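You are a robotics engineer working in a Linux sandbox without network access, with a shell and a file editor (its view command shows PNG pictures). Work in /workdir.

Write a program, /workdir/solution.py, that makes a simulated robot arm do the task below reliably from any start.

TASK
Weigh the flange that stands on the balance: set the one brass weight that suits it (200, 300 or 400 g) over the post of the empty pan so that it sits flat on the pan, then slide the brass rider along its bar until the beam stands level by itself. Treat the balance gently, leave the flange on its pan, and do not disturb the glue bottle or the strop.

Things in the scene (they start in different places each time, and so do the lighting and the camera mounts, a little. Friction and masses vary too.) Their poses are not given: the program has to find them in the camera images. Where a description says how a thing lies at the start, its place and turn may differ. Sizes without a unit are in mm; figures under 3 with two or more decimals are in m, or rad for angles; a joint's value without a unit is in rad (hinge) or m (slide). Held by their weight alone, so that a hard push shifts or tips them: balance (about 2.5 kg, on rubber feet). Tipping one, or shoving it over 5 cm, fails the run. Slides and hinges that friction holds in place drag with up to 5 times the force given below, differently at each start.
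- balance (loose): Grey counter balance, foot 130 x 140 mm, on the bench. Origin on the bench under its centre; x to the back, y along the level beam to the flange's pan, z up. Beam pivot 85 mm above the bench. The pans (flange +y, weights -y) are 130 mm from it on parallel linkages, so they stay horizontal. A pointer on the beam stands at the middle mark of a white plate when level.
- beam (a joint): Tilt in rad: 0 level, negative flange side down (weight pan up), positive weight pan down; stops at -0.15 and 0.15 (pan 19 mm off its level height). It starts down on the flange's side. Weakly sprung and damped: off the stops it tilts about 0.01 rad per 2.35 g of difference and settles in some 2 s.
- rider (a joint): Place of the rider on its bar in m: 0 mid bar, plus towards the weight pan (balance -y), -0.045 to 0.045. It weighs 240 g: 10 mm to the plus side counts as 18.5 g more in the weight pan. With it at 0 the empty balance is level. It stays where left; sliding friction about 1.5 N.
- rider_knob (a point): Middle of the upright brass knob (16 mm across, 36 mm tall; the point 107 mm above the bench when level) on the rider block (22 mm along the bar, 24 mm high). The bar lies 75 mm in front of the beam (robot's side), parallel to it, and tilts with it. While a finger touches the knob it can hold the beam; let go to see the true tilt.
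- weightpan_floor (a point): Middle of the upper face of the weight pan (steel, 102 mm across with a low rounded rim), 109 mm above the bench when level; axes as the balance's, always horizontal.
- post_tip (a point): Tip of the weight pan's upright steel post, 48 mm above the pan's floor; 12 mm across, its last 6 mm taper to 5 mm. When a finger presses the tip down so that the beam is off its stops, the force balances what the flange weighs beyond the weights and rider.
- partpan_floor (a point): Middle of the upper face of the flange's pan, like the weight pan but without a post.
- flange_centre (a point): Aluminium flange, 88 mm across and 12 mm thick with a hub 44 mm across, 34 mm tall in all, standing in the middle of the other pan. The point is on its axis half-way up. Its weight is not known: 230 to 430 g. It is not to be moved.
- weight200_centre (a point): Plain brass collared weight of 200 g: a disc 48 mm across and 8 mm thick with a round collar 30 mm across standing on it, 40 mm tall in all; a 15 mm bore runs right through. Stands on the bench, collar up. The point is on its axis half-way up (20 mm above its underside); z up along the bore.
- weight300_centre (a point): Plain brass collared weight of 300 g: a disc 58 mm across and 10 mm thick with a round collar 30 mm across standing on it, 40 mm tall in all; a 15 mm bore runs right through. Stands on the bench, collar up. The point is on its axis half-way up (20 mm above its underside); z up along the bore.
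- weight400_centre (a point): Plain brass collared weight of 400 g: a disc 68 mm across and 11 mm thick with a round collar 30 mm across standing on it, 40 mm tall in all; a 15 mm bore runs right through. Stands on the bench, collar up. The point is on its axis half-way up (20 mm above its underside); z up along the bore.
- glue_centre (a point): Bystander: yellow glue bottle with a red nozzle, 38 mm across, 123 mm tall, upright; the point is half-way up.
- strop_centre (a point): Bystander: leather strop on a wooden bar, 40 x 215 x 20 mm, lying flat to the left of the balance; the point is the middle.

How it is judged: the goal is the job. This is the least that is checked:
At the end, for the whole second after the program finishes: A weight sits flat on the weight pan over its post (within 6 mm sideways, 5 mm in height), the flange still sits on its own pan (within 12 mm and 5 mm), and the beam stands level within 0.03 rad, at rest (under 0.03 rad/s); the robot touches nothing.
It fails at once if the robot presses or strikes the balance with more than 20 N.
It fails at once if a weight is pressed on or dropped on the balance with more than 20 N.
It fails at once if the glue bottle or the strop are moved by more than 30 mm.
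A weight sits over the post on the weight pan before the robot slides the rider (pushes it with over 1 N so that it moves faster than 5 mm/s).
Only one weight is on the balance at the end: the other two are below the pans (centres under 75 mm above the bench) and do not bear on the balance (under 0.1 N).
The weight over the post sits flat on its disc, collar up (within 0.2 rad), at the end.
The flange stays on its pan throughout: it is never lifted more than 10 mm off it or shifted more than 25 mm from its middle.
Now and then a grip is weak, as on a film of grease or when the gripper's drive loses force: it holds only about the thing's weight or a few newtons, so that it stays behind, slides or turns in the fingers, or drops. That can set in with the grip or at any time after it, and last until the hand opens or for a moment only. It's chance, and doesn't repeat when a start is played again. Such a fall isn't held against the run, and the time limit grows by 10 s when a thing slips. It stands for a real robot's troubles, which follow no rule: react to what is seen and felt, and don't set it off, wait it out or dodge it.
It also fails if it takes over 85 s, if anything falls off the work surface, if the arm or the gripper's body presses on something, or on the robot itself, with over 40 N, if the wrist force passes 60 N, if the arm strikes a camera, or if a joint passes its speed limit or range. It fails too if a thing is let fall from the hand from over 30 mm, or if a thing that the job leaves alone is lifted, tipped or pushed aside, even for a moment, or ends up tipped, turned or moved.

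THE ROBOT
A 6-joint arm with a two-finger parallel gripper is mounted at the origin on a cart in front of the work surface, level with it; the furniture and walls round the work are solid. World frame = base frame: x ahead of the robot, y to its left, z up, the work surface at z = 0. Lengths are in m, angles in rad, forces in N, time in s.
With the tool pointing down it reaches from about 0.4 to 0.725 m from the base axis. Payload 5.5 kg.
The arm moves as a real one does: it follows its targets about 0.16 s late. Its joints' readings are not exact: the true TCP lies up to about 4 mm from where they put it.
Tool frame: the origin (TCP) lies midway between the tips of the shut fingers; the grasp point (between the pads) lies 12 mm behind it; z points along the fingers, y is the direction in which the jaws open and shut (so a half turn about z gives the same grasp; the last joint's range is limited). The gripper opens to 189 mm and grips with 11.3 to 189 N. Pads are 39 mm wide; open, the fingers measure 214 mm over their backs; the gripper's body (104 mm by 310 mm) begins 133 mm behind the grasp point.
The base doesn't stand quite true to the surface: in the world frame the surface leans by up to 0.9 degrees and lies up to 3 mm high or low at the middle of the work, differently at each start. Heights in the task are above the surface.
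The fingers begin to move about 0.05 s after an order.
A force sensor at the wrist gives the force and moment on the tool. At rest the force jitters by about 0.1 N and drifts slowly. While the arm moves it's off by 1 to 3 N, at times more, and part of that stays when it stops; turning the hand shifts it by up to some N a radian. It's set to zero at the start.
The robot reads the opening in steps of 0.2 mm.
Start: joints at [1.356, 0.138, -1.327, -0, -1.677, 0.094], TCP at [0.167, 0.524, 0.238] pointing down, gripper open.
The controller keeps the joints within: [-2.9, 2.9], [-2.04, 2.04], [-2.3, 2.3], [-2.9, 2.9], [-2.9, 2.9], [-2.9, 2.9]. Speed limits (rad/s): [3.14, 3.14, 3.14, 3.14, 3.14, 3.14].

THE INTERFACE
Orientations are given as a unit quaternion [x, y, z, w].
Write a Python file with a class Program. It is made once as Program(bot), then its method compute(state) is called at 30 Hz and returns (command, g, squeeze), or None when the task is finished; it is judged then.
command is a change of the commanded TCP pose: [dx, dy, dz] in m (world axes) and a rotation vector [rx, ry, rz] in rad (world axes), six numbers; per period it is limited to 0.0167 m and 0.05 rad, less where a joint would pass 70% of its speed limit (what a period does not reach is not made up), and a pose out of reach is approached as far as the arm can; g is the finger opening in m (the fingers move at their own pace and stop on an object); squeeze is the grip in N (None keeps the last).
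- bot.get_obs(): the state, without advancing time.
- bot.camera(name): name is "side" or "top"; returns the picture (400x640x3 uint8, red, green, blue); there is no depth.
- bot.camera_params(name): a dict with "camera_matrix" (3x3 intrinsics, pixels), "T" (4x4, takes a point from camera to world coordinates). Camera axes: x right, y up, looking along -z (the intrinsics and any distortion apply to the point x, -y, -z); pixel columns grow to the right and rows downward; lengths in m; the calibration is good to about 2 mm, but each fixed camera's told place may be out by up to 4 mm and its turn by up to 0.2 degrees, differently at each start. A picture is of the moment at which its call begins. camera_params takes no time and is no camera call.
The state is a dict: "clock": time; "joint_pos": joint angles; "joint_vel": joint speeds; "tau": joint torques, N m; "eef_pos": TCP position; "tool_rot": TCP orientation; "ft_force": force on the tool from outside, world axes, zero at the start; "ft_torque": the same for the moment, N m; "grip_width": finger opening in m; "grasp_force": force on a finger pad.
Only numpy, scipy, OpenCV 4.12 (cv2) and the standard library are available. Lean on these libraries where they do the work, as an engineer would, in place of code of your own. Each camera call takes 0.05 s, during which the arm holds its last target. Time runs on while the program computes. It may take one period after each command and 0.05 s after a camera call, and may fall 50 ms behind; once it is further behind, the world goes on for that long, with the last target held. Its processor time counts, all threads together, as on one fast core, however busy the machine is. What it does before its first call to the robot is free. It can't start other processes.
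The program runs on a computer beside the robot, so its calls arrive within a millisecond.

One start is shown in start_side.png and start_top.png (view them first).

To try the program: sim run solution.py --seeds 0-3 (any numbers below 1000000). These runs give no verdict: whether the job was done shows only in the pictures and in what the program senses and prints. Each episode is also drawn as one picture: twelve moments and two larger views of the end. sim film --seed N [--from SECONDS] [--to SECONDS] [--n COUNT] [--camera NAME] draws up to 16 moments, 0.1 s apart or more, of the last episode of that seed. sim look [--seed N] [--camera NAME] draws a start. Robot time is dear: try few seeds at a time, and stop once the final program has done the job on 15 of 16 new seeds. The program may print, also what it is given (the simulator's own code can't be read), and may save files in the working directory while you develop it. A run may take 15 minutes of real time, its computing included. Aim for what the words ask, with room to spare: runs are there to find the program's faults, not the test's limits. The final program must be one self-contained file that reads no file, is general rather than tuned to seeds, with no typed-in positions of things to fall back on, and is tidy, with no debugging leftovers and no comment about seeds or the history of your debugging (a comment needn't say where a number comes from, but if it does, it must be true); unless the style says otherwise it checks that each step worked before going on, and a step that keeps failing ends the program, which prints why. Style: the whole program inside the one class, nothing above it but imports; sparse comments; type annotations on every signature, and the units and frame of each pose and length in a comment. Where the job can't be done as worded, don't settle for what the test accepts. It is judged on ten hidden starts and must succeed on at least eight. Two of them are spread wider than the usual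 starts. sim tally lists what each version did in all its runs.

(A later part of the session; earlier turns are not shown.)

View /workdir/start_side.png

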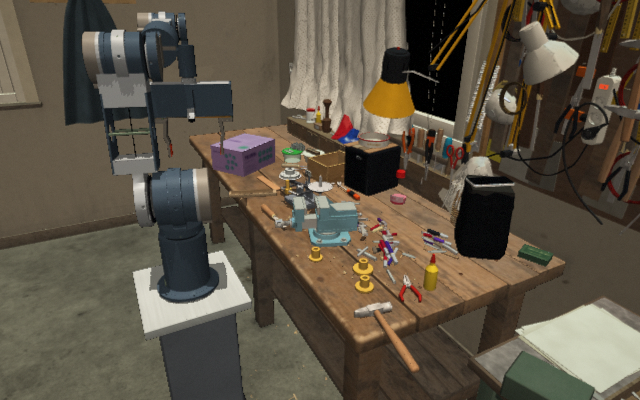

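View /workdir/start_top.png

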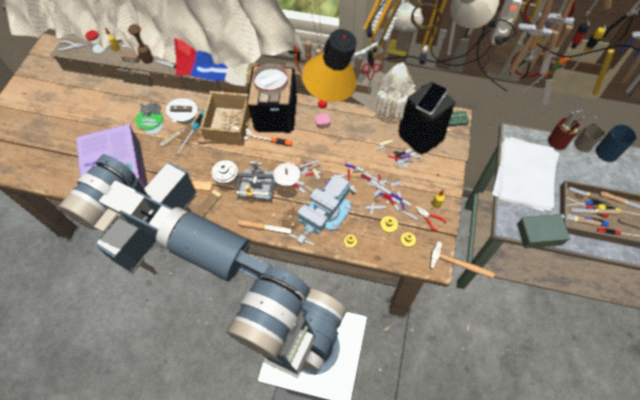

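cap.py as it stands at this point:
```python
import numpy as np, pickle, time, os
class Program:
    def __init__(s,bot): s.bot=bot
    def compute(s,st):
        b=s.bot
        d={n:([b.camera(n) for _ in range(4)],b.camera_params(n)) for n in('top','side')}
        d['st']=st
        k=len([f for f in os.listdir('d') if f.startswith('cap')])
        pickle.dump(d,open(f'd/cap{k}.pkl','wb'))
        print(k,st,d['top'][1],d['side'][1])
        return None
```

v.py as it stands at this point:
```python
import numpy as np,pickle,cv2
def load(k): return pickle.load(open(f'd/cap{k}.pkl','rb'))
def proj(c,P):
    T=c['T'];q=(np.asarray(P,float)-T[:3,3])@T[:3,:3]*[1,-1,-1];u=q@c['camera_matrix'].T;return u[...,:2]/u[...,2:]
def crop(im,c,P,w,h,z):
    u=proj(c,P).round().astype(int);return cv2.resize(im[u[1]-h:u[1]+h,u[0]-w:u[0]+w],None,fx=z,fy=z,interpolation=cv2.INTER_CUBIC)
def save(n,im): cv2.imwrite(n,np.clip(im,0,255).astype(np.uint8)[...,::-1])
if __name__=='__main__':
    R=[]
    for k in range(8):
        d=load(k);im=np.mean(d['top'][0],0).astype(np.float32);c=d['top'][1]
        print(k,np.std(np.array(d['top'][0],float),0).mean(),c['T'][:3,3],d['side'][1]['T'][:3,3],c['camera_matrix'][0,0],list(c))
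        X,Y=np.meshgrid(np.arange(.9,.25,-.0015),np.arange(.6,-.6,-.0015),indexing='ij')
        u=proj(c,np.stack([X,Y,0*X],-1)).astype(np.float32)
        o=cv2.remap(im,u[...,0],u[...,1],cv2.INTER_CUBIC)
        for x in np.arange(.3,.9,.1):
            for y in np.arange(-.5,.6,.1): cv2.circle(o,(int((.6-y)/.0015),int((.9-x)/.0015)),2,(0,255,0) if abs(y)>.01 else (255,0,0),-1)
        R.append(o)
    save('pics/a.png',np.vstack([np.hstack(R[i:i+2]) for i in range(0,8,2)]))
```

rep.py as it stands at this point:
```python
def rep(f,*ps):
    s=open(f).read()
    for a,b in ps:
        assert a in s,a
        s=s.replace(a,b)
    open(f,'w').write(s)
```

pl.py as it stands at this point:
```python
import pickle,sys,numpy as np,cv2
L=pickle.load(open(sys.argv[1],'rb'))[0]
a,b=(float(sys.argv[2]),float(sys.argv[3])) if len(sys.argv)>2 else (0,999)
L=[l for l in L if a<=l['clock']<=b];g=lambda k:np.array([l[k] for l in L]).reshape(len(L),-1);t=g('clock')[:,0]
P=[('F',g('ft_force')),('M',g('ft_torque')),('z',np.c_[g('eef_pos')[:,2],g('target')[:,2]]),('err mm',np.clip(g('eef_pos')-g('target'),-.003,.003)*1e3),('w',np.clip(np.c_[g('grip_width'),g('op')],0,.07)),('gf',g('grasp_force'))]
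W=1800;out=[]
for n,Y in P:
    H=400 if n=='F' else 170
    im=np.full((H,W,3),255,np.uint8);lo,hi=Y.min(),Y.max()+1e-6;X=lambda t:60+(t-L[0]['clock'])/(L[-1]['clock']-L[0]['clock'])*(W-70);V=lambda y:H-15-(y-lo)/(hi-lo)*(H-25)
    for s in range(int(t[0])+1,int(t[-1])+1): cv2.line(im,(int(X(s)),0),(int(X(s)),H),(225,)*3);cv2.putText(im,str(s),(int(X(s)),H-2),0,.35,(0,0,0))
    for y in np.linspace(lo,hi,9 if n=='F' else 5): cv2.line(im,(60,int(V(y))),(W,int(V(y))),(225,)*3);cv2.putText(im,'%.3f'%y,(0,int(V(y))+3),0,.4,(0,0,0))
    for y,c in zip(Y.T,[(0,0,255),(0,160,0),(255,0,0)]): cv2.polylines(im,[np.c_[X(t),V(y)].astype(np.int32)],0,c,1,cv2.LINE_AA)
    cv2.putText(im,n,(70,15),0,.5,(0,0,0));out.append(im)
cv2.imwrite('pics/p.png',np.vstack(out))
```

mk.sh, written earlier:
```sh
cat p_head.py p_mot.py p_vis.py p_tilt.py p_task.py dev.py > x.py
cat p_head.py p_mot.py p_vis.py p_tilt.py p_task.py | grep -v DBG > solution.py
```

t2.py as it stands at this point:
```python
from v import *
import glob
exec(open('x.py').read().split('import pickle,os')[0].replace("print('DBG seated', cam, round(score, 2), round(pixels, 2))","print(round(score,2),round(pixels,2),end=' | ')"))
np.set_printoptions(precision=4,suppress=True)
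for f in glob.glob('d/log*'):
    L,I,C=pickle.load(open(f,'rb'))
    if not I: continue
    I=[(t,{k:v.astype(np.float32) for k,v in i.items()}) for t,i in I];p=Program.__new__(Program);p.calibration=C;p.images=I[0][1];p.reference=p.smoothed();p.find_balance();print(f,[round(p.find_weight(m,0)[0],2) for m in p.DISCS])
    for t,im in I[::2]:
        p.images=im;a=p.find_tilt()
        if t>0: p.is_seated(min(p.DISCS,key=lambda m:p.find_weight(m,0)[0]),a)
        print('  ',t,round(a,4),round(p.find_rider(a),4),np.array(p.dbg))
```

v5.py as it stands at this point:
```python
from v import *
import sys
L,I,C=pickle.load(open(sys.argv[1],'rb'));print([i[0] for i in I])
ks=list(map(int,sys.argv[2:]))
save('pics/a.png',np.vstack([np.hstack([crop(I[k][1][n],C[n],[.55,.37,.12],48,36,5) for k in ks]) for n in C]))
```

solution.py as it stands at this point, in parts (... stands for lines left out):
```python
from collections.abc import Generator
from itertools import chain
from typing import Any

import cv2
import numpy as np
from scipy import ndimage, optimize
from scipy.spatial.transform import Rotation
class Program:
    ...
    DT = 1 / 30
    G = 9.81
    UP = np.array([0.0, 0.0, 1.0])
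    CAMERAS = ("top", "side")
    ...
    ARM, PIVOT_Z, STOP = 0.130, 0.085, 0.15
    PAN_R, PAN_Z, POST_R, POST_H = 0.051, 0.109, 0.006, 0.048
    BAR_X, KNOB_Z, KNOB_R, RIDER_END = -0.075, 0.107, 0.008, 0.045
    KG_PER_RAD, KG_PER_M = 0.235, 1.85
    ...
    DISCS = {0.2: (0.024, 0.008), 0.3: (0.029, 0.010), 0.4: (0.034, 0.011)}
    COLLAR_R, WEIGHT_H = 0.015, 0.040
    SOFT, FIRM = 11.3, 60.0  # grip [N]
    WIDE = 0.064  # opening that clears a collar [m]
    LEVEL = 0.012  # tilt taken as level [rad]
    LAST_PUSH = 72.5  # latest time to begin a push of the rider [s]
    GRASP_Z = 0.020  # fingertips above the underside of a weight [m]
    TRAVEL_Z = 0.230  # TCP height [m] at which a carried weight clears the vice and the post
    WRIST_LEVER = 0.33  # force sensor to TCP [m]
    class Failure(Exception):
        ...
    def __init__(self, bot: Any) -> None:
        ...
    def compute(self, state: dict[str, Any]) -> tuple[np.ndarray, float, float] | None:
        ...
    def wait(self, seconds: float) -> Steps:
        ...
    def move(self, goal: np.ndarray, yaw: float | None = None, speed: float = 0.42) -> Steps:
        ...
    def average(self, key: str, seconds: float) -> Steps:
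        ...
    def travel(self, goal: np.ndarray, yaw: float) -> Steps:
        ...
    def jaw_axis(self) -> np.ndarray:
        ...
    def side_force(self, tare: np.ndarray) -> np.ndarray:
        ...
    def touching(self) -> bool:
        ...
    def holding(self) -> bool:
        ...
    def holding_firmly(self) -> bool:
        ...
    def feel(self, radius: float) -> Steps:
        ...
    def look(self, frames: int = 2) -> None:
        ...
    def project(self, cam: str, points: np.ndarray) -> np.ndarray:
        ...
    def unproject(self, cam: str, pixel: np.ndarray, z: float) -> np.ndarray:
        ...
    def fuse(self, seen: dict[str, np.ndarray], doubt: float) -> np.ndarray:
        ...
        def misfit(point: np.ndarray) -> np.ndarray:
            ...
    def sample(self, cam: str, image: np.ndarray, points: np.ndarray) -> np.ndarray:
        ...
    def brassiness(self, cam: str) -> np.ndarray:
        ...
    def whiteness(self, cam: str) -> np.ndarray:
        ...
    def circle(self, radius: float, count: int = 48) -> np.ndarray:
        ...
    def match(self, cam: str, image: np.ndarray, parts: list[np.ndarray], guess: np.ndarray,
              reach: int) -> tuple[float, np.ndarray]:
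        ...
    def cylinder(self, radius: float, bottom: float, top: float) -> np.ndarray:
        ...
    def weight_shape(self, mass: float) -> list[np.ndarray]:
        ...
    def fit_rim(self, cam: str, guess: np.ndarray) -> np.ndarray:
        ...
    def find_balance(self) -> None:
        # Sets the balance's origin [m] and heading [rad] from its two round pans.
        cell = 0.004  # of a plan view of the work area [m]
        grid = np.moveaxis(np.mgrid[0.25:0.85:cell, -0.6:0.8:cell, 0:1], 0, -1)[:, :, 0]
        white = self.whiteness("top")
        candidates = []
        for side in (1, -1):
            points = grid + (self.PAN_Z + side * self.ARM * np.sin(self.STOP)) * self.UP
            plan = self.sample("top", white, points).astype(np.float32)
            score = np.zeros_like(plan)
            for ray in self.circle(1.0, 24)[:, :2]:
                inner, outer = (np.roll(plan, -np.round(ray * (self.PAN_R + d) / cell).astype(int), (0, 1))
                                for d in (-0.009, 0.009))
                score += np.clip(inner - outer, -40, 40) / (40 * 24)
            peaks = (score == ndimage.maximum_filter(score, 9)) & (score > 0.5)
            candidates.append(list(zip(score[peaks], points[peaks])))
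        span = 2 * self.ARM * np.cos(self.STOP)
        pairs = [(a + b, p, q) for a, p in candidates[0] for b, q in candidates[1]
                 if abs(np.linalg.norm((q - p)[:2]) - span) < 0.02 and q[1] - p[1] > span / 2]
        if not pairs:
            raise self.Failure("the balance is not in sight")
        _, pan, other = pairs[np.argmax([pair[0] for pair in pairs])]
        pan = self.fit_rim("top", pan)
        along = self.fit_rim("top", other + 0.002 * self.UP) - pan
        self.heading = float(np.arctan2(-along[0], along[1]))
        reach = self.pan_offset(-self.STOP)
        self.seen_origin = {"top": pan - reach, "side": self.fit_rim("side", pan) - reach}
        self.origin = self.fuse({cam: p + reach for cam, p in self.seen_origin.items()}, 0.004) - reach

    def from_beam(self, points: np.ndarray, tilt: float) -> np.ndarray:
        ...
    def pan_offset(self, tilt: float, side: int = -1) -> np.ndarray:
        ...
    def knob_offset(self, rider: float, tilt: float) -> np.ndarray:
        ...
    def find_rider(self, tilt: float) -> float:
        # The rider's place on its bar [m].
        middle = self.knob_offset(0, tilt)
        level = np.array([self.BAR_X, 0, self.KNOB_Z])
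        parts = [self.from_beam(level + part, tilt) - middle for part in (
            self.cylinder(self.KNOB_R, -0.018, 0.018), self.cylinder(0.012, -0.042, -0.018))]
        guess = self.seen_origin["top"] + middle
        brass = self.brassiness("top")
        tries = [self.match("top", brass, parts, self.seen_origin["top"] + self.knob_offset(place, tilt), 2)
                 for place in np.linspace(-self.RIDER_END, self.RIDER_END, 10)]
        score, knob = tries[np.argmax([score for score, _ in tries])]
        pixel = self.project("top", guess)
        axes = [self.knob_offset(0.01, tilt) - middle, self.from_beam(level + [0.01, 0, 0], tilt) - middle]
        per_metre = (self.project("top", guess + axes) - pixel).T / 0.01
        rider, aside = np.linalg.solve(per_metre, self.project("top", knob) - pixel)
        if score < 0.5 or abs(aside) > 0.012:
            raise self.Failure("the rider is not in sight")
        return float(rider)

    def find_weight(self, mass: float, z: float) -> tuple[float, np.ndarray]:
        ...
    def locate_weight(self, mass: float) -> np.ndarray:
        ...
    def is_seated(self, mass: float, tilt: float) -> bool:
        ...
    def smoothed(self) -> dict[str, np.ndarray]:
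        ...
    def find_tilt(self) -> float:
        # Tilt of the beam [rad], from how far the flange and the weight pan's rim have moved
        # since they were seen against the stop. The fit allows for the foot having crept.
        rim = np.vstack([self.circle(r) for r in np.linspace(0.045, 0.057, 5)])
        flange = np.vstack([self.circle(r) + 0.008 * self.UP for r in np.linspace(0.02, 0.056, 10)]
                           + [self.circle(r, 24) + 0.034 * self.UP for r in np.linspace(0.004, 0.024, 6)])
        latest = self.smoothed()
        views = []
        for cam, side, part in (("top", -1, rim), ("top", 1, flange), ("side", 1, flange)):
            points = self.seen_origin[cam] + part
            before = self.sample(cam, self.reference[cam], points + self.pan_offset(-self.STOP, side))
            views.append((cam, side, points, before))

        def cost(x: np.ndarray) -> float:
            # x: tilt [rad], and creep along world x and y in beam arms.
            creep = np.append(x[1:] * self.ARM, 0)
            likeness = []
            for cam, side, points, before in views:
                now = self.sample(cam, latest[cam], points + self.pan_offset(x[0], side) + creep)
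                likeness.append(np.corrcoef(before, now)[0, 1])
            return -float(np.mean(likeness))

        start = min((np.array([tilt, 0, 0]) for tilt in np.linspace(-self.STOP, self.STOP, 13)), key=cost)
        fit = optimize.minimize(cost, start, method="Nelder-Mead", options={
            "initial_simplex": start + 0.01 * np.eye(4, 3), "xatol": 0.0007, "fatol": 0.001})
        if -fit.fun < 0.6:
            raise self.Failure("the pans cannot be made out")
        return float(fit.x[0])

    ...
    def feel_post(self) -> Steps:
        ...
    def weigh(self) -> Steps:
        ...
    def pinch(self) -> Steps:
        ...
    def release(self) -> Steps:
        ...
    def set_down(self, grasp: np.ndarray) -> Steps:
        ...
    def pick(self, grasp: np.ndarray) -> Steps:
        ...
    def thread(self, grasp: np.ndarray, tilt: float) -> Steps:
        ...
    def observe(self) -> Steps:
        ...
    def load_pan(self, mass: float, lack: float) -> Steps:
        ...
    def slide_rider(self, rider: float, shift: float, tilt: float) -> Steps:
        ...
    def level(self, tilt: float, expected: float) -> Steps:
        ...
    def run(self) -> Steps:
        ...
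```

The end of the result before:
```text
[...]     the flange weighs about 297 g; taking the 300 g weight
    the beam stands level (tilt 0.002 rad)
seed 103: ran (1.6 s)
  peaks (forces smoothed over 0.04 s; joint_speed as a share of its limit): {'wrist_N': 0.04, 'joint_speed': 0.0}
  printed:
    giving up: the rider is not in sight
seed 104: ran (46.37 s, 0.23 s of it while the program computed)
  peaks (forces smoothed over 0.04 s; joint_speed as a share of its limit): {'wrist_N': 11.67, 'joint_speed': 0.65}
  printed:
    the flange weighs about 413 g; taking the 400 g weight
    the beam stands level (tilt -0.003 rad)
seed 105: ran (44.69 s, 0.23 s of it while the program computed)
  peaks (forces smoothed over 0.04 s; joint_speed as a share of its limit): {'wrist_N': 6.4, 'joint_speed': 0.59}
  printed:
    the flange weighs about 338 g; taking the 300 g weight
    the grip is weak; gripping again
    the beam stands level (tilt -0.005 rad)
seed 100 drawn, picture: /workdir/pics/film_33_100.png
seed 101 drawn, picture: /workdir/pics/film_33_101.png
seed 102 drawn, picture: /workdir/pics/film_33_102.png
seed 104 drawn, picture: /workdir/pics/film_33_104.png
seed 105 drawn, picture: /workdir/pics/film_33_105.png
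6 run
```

```bash
cd /workdir; sim run cap.py --seeds 103 >/dev/null; sim run x.py --seeds 100 | grep -v seated; cat > t4.py <<'E'
from v import *
exec(open('x.py').read().split('import pickle,os')[0].replace("        if not pairs","        print(pairs)\n        if not pairs"))
d=load(8);p=Program.__new__(Program);p.calibration={n:d[n][1] for n in p.CAMERAS};p.images={n:np.mean(d[n][0][:3],0,dtype=np.float32) for n in p.CAMERAS}
p.find_balance();print(p.origin,p.heading,p.seen_origin)
try: print(p.find_rider(-.15))
except Exception as e: print(e)
print(p.dbg)
save('pics/a.png',np.vstack([np.hstack([crop(im,d[n][1],[.55,.3,0.08],80,45,5) for im in(p.images[n],np.dstack([p.brassiness(n)*600]*3))]) for n in p.CAMERAS]))
E
python3 t4.py
```

View /workdir/pics/a.png

```text
seed 100: ran (76.55 s, 0.18 s of it while the program computed)
  peaks (forces smoothed over 0.04 s; joint_speed as a share of its limit): {'wrist_N': 9.27, 'joint_speed': 0.6}
  printed:
    d/log_286845.pkl
    DBG post [0.0046 0.0035]
    DBG dz -0.002
    the flange weighs about 342 g; taking the 300 g weight
    DBG weight 0.0 0.966156256198883 [ 0.4693 -0.0602  0.0005]
    DBG seat 28.3583 0.0214 [-0.     -0.0001  0.0128] [-0.1675 -0.7987  0.    ] 60.00189674878129
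    DBG obs 31.9917 (array([-0.1493, -0.0004, -0.0006]), np.float64(-0.999)) -0.0231 [0.8284 0.0034]
    DBG felt-seen 0.004
    DBG drag 6.4 0.0459
    DBG obs 44.5917 (array([-0.038 ,  0.0037, -0.0013]), np.float64(-0.971)) 0.0252 [0.8434 0.0046]
    DBG felt-seen 0.0028
    DBG drag 5.1 0.0048
    DBG obs 54.9917 (array([-0.0216,  0.0006, -0.0054]), np.float64(-0.931)) 0.0311 [0.8456 0.0042]
    DBG felt-seen 0.0024
    DBG drag 5.3 0.0055
    DBG obs 65.425 (array([ 0.0265,  0.0016, -0.0033]), np.float64(-0.927)) 0.0379 [0.8587 0.0036]
    DBG felt-seen 0.0012
    DBG drag 5.5 -0.0027
    DBG end (array([-0.0046,  0.0008, -0.0035]), np.float64(-0.935)) flange 0.362
    the beam stands level (tilt -0.005 rad)
seed 100 drawn, picture: /workdir/pics/film_35_100.png
1 run
[(np.float32(1.521164), array([0.342     , 0.096     , 0.12842696]), array([0.554     , 0.268     , 0.08957304])), (np.float32(1.547154), array([0.342     , 0.128     , 0.12842696]), array([0.554     , 0.268     , 0.08957304])), (np.float32(1.547154), array([0.342     , 0.128     , 0.12842696]), array([0.562     , 0.272     , 0.08957304])), (np.float32(1.4346938), array([0.422     , 0.124     , 0.12842696]), array([0.49      , 0.38      , 0.08957304])), (np.float32(1.7510657), array([0.526     , 0.5       , 0.12842696]), array([0.426     , 0.736     , 0.08957304])), (np.float32(2.0000002), array([0.526     , 0.504     , 0.12842696]), array([0.298     , 0.66      , 0.08957304])), (np.float32(1.7510657), array([0.526     , 0.504     , 0.12842696]), array([0.426     , 0.736     , 0.08957304])), (np.float32(2.0000002), array([0.526     , 0.508     , 0.12842696]), array([0.298     , 0.66      , 0.08957304])), (np.float32(1.7510657), array([0.526     , 0.508     , 0.12842696]), array([0.426     , 0.736     , 0.08957304])), (np.float32(2.0000002), array([0.526     , 0.512     , 0.12842696]), array([0.298     , 0.66      , 0.08957304])), (np.float32(1.7510657), array([0.526     , 0.512     , 0.12842696]), array([0.426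     , 0.736     , 0.08957304])), (np.float32(1.7510657), array([0.53      , 0.496     , 0.12842696]), array([0.426     , 0.736     , 0.08957304])), (np.float32(1.7510657), array([0.53      , 0.5       , 0.12842696]), array([0.426     , 0.736     , 0.08957304])), (np.float32(1.7510657), array([0.53      , 0.504     , 0.12842696]), array([0.426     , 0.736     , 0.08957304])), (np.float32(1.7510657), array([0.53      , 0.508     , 0.12842696]), array([0.426     , 0.736     , 0.08957304])), (np.float32(2.0000002), array([0.53      , 0.512     , 0.12842696]), array([0.298     , 0.66      , 0.08957304])), (np.float32(1.7510657), array([0.53      , 0.512     , 0.12842696]), array([0.426     , 0.736     , 0.08957304])), (np.float32(1.3076112), array([0.534     , 0.084     , 0.12842696]), array([0.346     , 0.232     , 0.08957304])), (np.float32(1.7510657), array([0.534     , 0.496     , 0.12842696]), array([0.426     , 0.736     , 0.08957304])), (np.float32(1.7510657), array([0.534     , 0.5       , 0.12842696]), array([0.426     , 0.736     , 0.08957304])), (np.float32(1.7510657), array([0.534     , 0.504     , 0.12842696]), array([0.426     , 0.736     , 0.08957304])), (np.float32(1.7510657), array([0.534     , 0.508     , 0.12842696]), array([0.426     , 0.736     , 0.08957304])), (np.float32(1.7510657), array([0.534     , 0.512     , 0.12842696]), array([0.426     , 0.736     , 0.08957304])), (np.float32(2.0000002), array([0.538     , 0.264     , 0.12842696]), array([0.546     , 0.516     , 0.08957304])), (np.float32(2.0000002), array([0.538     , 0.264     , 0.12842696]), array([0.546     , 0.52      , 0.08957304])), (np.float32(2.0000002), array([0.538     , 0.264     , 0.12842696]), array([0.546     , 0.524     , 0.08957304])), (np.float32(2.0000002), array([0.538     , 0.264     , 0.12842696]), array([0.55      , 0.512     , 0.08957304])), (np.float32(2.0000002), array([0.538     , 0.264     , 0.12842696]), array([0.55      , 0.516     , 0.08957304])), (np.float32(2.0000002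), array([0.538     , 0.264     , 0.12842696]), array([0.55      , 0.52      , 0.08957304])), (np.float32(2.0000002), array([0.538     , 0.264     , 0.12842696]), array([0.55      , 0.524     , 0.08957304])), (np.float32(2.0000002), array([0.538     , 0.264     , 0.12842696]), array([0.554     , 0.516     , 0.08957304])), (np.float32(2.0000002), array([0.538     , 0.264     , 0.12842696]), array([0.554     , 0.52      , 0.08957304])), (np.float32(2.0000002), array([0.538     , 0.264     , 0.12842696]), array([0.554     , 0.524     , 0.08957304])), (np.float32(2.0000002), array([0.538     , 0.264     , 0.12842696]), array([0.554     , 0.528     , 0.08957304])), (np.float32(1.7510657), array([0.538     , 0.5       , 0.12842696]), array([0.426     , 0.736     , 0.08957304])), (np.float32(1.7510657), array([0.538     , 0.504     , 0.12842696]), array([0.426     , 0.736     , 0.08957304])), (np.float32(1.1526465), array([0.59      , 0.06      , 0.12842696]), array([0.402     , 0.236     , 0.08957304])), (np.float32(1.1939061), array([0.722     , 0.428     , 0.12842696]), array([0.79      , 0.656     , 0.08957304])), (np.float32(1.0372639), array([0.806     , 0.244     , 0.12842696]), array([0.786     , 0.504     , 0.08957304]))]
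[ 0.42992011  0.57423272 -0.00742701] 0.9716969133718864 {'top': array([4.23970053e-01, 5.75145981e-01, 5.55111512e-17]), 'side': array([4.15596661e-01, 5.27313040e-01, 5.55111512e-17])}
the rider is not in sight
(0.33747366070747375, np.float64(0.011680262333916133))
```

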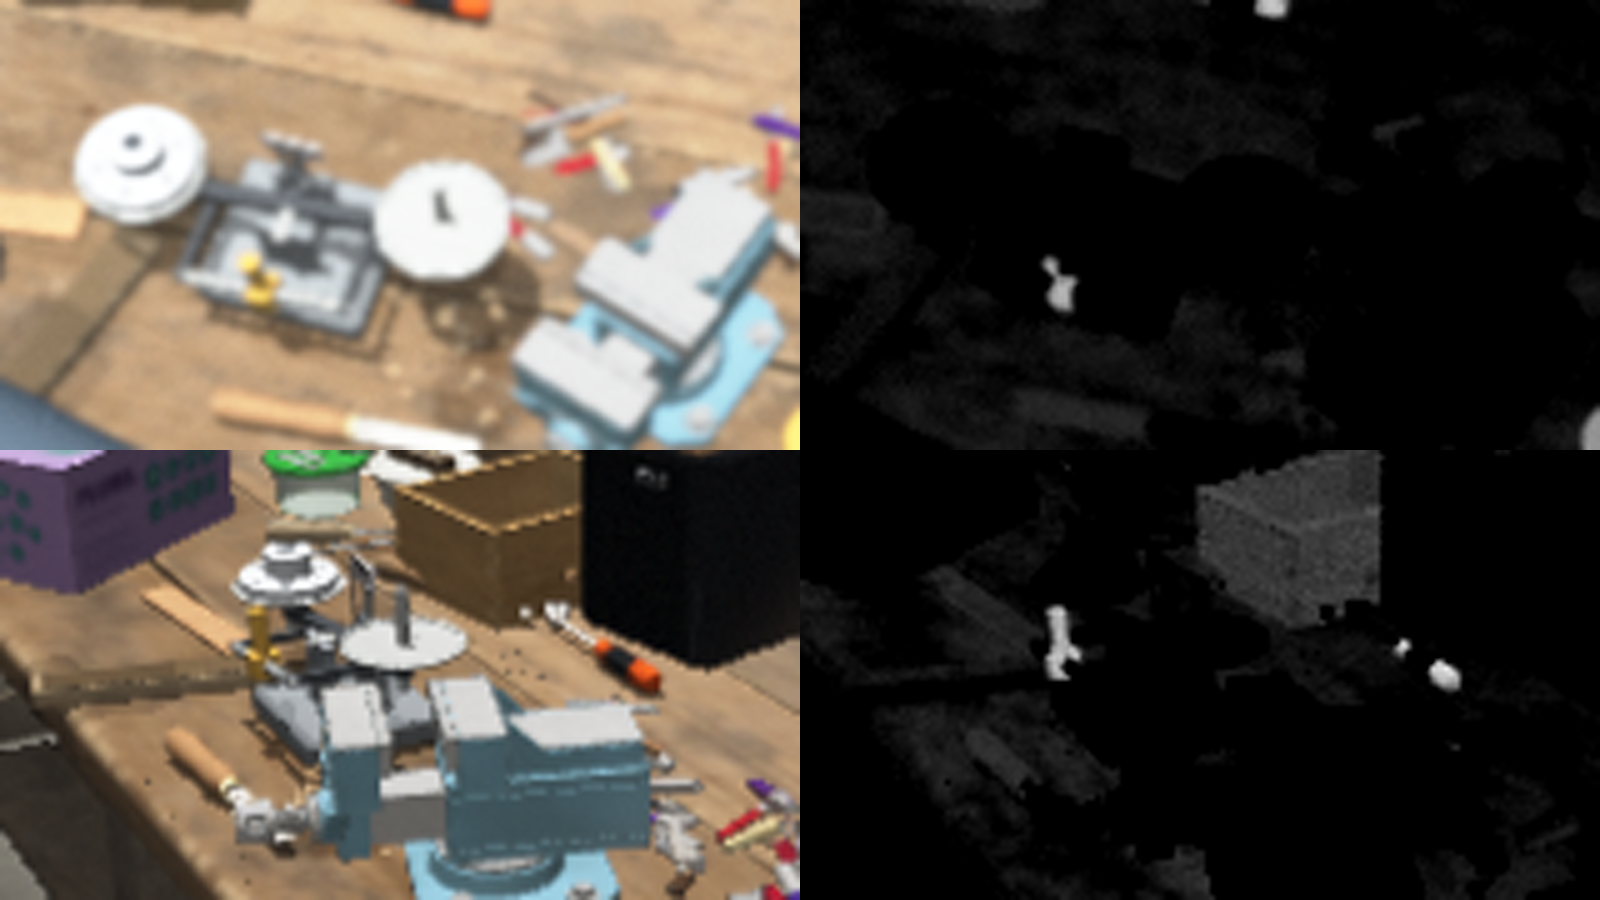

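```bash
cd /workdir; python3 - <<'E'
from rep import rep
rep('p_vis.py',('''                                for d in (-0.009, 0.009))
                score += np.clip(inner - outer, -40, 40) / (40 * 24)
            peaks = (score == ndimage.maximum_filter(score, 9)) & (score > 0.5)''','''                                for d in (-0.006, 0.006))
                score += np.tanh((inner - outer) / 40) / 24
            peaks = (score == ndimage.maximum_filter(score, 9)) & (score > 0.45)'''),
('''        pairs = [(a + b, p, q) for a, p in candidates[0] for b, q in candidates[1]
                 if abs(np.linalg.norm((q - p)[:2]) - span) < 0.02 and q[1] - p[1] > span / 2]
''','''        brass = self.brassiness("top")
        pairs = []
        for (pan_score, pan), (other_score, other) in product(*candidates):
            along = (other - pan) * [1, 1, 0] / span
            if abs(np.linalg.norm(along) - 1) < 0.07 and along[1] > 0.5:
                bar = (pan + other) / 2 + self.BAR_X * np.cross(along, self.UP)
                bar = bar + np.outer(np.linspace(-0.05, 0.05, 25), along) - 0.02 * self.UP
                rider_score = min(self.sample("top", brass, bar).max() / 0.15, 1.0)
                pairs.append((pan_score + other_score + rider_score, pan, other))
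'''),("from its two round pans.","from two round pans with the\n        # brass rider in front of them."))
rep('p_head.py',("import chain","import chain, product"))
E
sh mk.sh; cat > t5.py <<'E'
from v import *
import glob,os
np.set_printoptions(precision=3,suppress=True,linewidth=200)
src=open('solution.py').read().replace("        if not pairs","        print(np.sort([q[0] for q in pairs])[::-1][:3],end=' ')\n        if not pairs")
src=src.replace("        if -fit.fun < 0.6","""        V=list(views);T=np.arange(-.17,.17,.002);o=[]
        for v_ in V:
            views[:]=[v_];c=[cost(np.array([t,0,0])) for t in T];o.append((T[np.argmin(c)],-min(c)))
        print('   ',fit.x,np.array(o).T.ravel(),end=' ')
        if -fit.fun < 0.6""")
exec(src)
for k in range(9):
    d=load(k);p=Program.__new__(Program);p.calibration={n:d[n][1] for n in p.CAMERAS};p.images={n:np.mean(d[n][0][:3],0,dtype=np.float32) for n in p.CAMERAS};p.find_balance();print(p.origin,round(p.find_rider(-.15),4))
for f in sorted(glob.glob('d/log*'),key=os.path.getmtime):
    L,I,C=pickle.load(open(f,'rb'))
    I=[(t,{k:v.astype(np.float32) for k,v in i.items()}) for t,i in I];p=Program.__new__(Program);p.calibration=C;p.images=I[0][1];p.reference=p.smoothed();p.find_balance();print(f)
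    for t,im in I[2::2]:
        p.images=im;a=p.find_tilt();print(round(1850*p.find_rider(a)-235*a,1))
E
python3 t5.py; python3 v5.py d/log_286845.pkl 0 4 6 8
```

View /workdir/pics/a.png

```text
[2.946 1.87  1.471] [0.576 0.411 0.002] 0.021
[2.925 1.665 1.541] [ 0.528  0.4   -0.002] 0.0225
[2.901 1.992 1.708] [0.552 0.39  0.003] -0.0066
[2.917 1.827 1.614] [ 0.521  0.377 -0.002] 0.0119
[2.925 1.752] [0.603 0.398 0.001] 0.0065
[2.951 1.924] [0.566 0.401 0.003] -0.0123
[2.938 1.632] [0.574 0.388 0.002] -0.0057
[2.927 1.939 1.306] [0.532 0.4   0.002] -0.037
[2.934 1.754 1.213] [0.541 0.389 0.001] 0.0017
[2.946 1.87  1.471] d/log_270604.pkl
[2.925 1.665 1.541] d/log_247614.pkl
    [ 0.104  0.001 -0.003] [0.106 0.1   0.102 0.95  0.992 0.925] 19.8
    [-0.027  0.001  0.003] [-0.03  -0.026 -0.026  0.977  0.993  0.947] 20.3
    [-0.014  0.001  0.002] [-0.016 -0.014 -0.012  0.973  0.992  0.956] 21.1
    [-0.003  0.003  0.001] [-0.01  -0.002 -0.002  0.967  0.988  0.961] 22.5
[2.951 1.924] d/log_292744.pkl
[2.925 1.752] d/log_252015.pkl
    [ 0.119 -0.004 -0.002] [0.126 0.106 0.118 0.923 0.96  0.936] -17.7
    [ 0.007 -0.001 -0.001] [0.008 0.002 0.006 0.951 0.986 0.965] -19.2
[2.917 1.827 1.614] d/log_294335.pkl
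    [ 0.032 -0.003 -0.001] [0.036 0.026 0.032 0.953 0.986 0.973] 15.0
    [ 0.017 -0.002 -0.   ] [0.02  0.012 0.016 0.953 0.984 0.931] 13.9
    [ 0.009 -0.001 -0.001] [0.014 0.006 0.008 0.952 0.98  0.948] 14.1
[2.901 1.992 1.708] d/log_288832.pkl
    [-0.146  0.     0.   ] [-0.146 -0.146 -0.148  0.994  0.996  0.974] 22.1
    [0.079 0.006 0.004] [0.064 0.08  0.084 0.889 0.988 0.962] 28.4
    [0.009 0.003 0.003] [0.    0.01  0.012 0.913 0.988 0.958] 26.1
[2.938 1.632] d/log_266045.pkl
    [-0.144 -0.001 -0.001] [-0.14  -0.144 -0.146  0.991  0.997  0.97 ] 23.4
    [ 0.078  0.001 -0.001] [0.076 0.078 0.078 0.937 0.993 0.941] 21.4
    [ 0.002  0.    -0.002] [0.004 0.    0.    0.949 0.992 0.972] 22.3
[2.927 1.939 1.306] d/log_278876.pkl
    [-0.149 -0.001 -0.001] [-0.146 -0.15  -0.15   0.993  1.     0.998] -33.5
[2.951] d/log_279468.pkl
    [ 0.036  0.002 -0.001] [0.034 0.036 0.036 0.965 0.981 0.975] -11.9
    [0.009 0.002 0.   ] [0.006 0.01  0.01  0.964 0.981 0.956] -12.0
[2.936] d/log_263078.pkl
    [ 0.155  0.003 -0.001] [0.152 0.158 0.154 0.927 0.989 0.963] 14.9
    [ 0.013  0.004 -0.002] [0.008 0.01  0.014 0.95  0.988 0.958] -57.8
    [ 0.007  0.005 -0.002] [-0.002  0.006  0.008  0.954  0.988  0.947] -58.0
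[2.954 1.679] d/log_285335.pkl
    [-0.15  -0.    -0.001] [-0.148 -0.15  -0.15   0.996  0.999  1.   ] -15.9
    [-0.059 -0.004 -0.002] [-0.05  -0.06  -0.062  0.952  0.989  0.931] 1.7
    [-0.006 -0.002 -0.003] [ 0.    -0.012 -0.008  0.934  0.99   0.937] 2.5
[2.907 1.649] d/log_301107.pkl
    [ 0.15   0.003 -0.003] [0.138 0.144 0.152 0.944 0.991 0.869] 23.7
    [-0.046  0.001 -0.   ] [-0.048 -0.046 -0.046  0.97   0.995  0.955] 12.8
    [-0.013  0.003 -0.   ] [-0.022 -0.012 -0.01   0.959  0.991  0.907] 14.8
    [-0.     0.001 -0.001] [-0.004  0.     0.     0.955  0.992  0.914] 15.7
[2.955 1.841] d/log_304601.pkl
    [-0.15  0.    0.  ] [-0.15 -0.15 -0.15  1.    1.    1.  ] 73.1
    [-0.125  0.001  0.   ] [-0.128 -0.128 -0.122  0.982  0.992  0.968] 67.3
    [0.002 0.003 0.002] [-0.008  0.002  0.006  0.974  0.991  0.949] 67.1
[2.951 1.809] d/log_254551.pkl
    [-0.15  0.    0.  ] [-0.15 -0.15 -0.15  1.    1.    1.  ] 64.1
    [-0.03   0.    -0.001] [-0.03  -0.032 -0.03   0.984  0.994  0.948] 36.2
    [ 0.01  -0.001 -0.003] [0.016 0.004 0.01  0.973 0.991 0.947] 35.0
[2.928 1.711 1.657] d/log_286845.pkl
    [-0.149 -0.001 -0.001] [-0.148 -0.15  -0.15   0.999  1.     0.999] -7.7
    [-0.038  0.004 -0.001] [-0.044 -0.038 -0.036  0.968  0.996  0.946] 55.0
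    [-0.022  0.    -0.005] [-0.032 -0.036 -0.016  0.902  0.993  0.918] 62.1
    [ 0.026  0.001 -0.003] [0.01  0.014 0.034 0.891 0.987 0.937] 63.4
    [-0.004  0.    -0.004] [-0.016 -0.018  0.002  0.908  0.987  0.934] 62.0
[0.0, 31.6583, 31.9917, 44.2583, 44.5917, 54.6583, 54.9917, 65.0917, 65.425, 74.6583, 74.9917]
```

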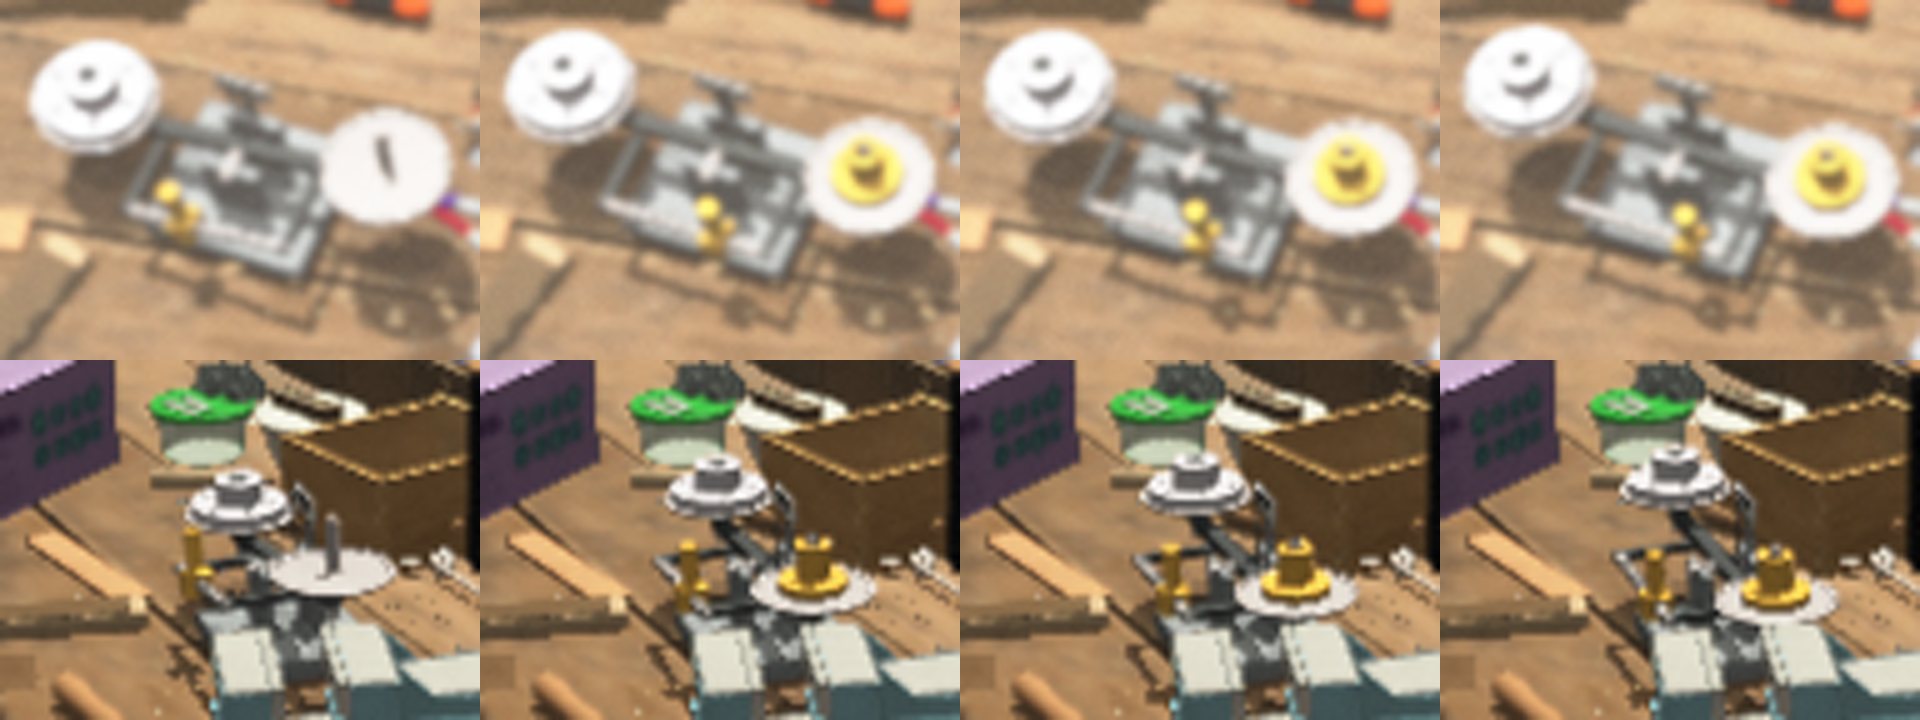

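```bash
cd /workdir; python3 pl.py d/log_286845.pkl 34 64; cat > v6.py <<'E'
from v import *
L,I,C=pickle.load(open('d/log_286845.pkl','rb'))
save('pics/a.png',np.vstack([np.hstack([crop(128+1.5*(I[b][1][n].astype(np.float32)-I[a][1][n]),C[n],[.58,.39,.08],46,32,7) for a,b in((0,4),(4,6),(6,10))]) for n in C]))
E
python3 v6.py
```

View /workdir/pics/p.png

View /workdir/pics/a.png

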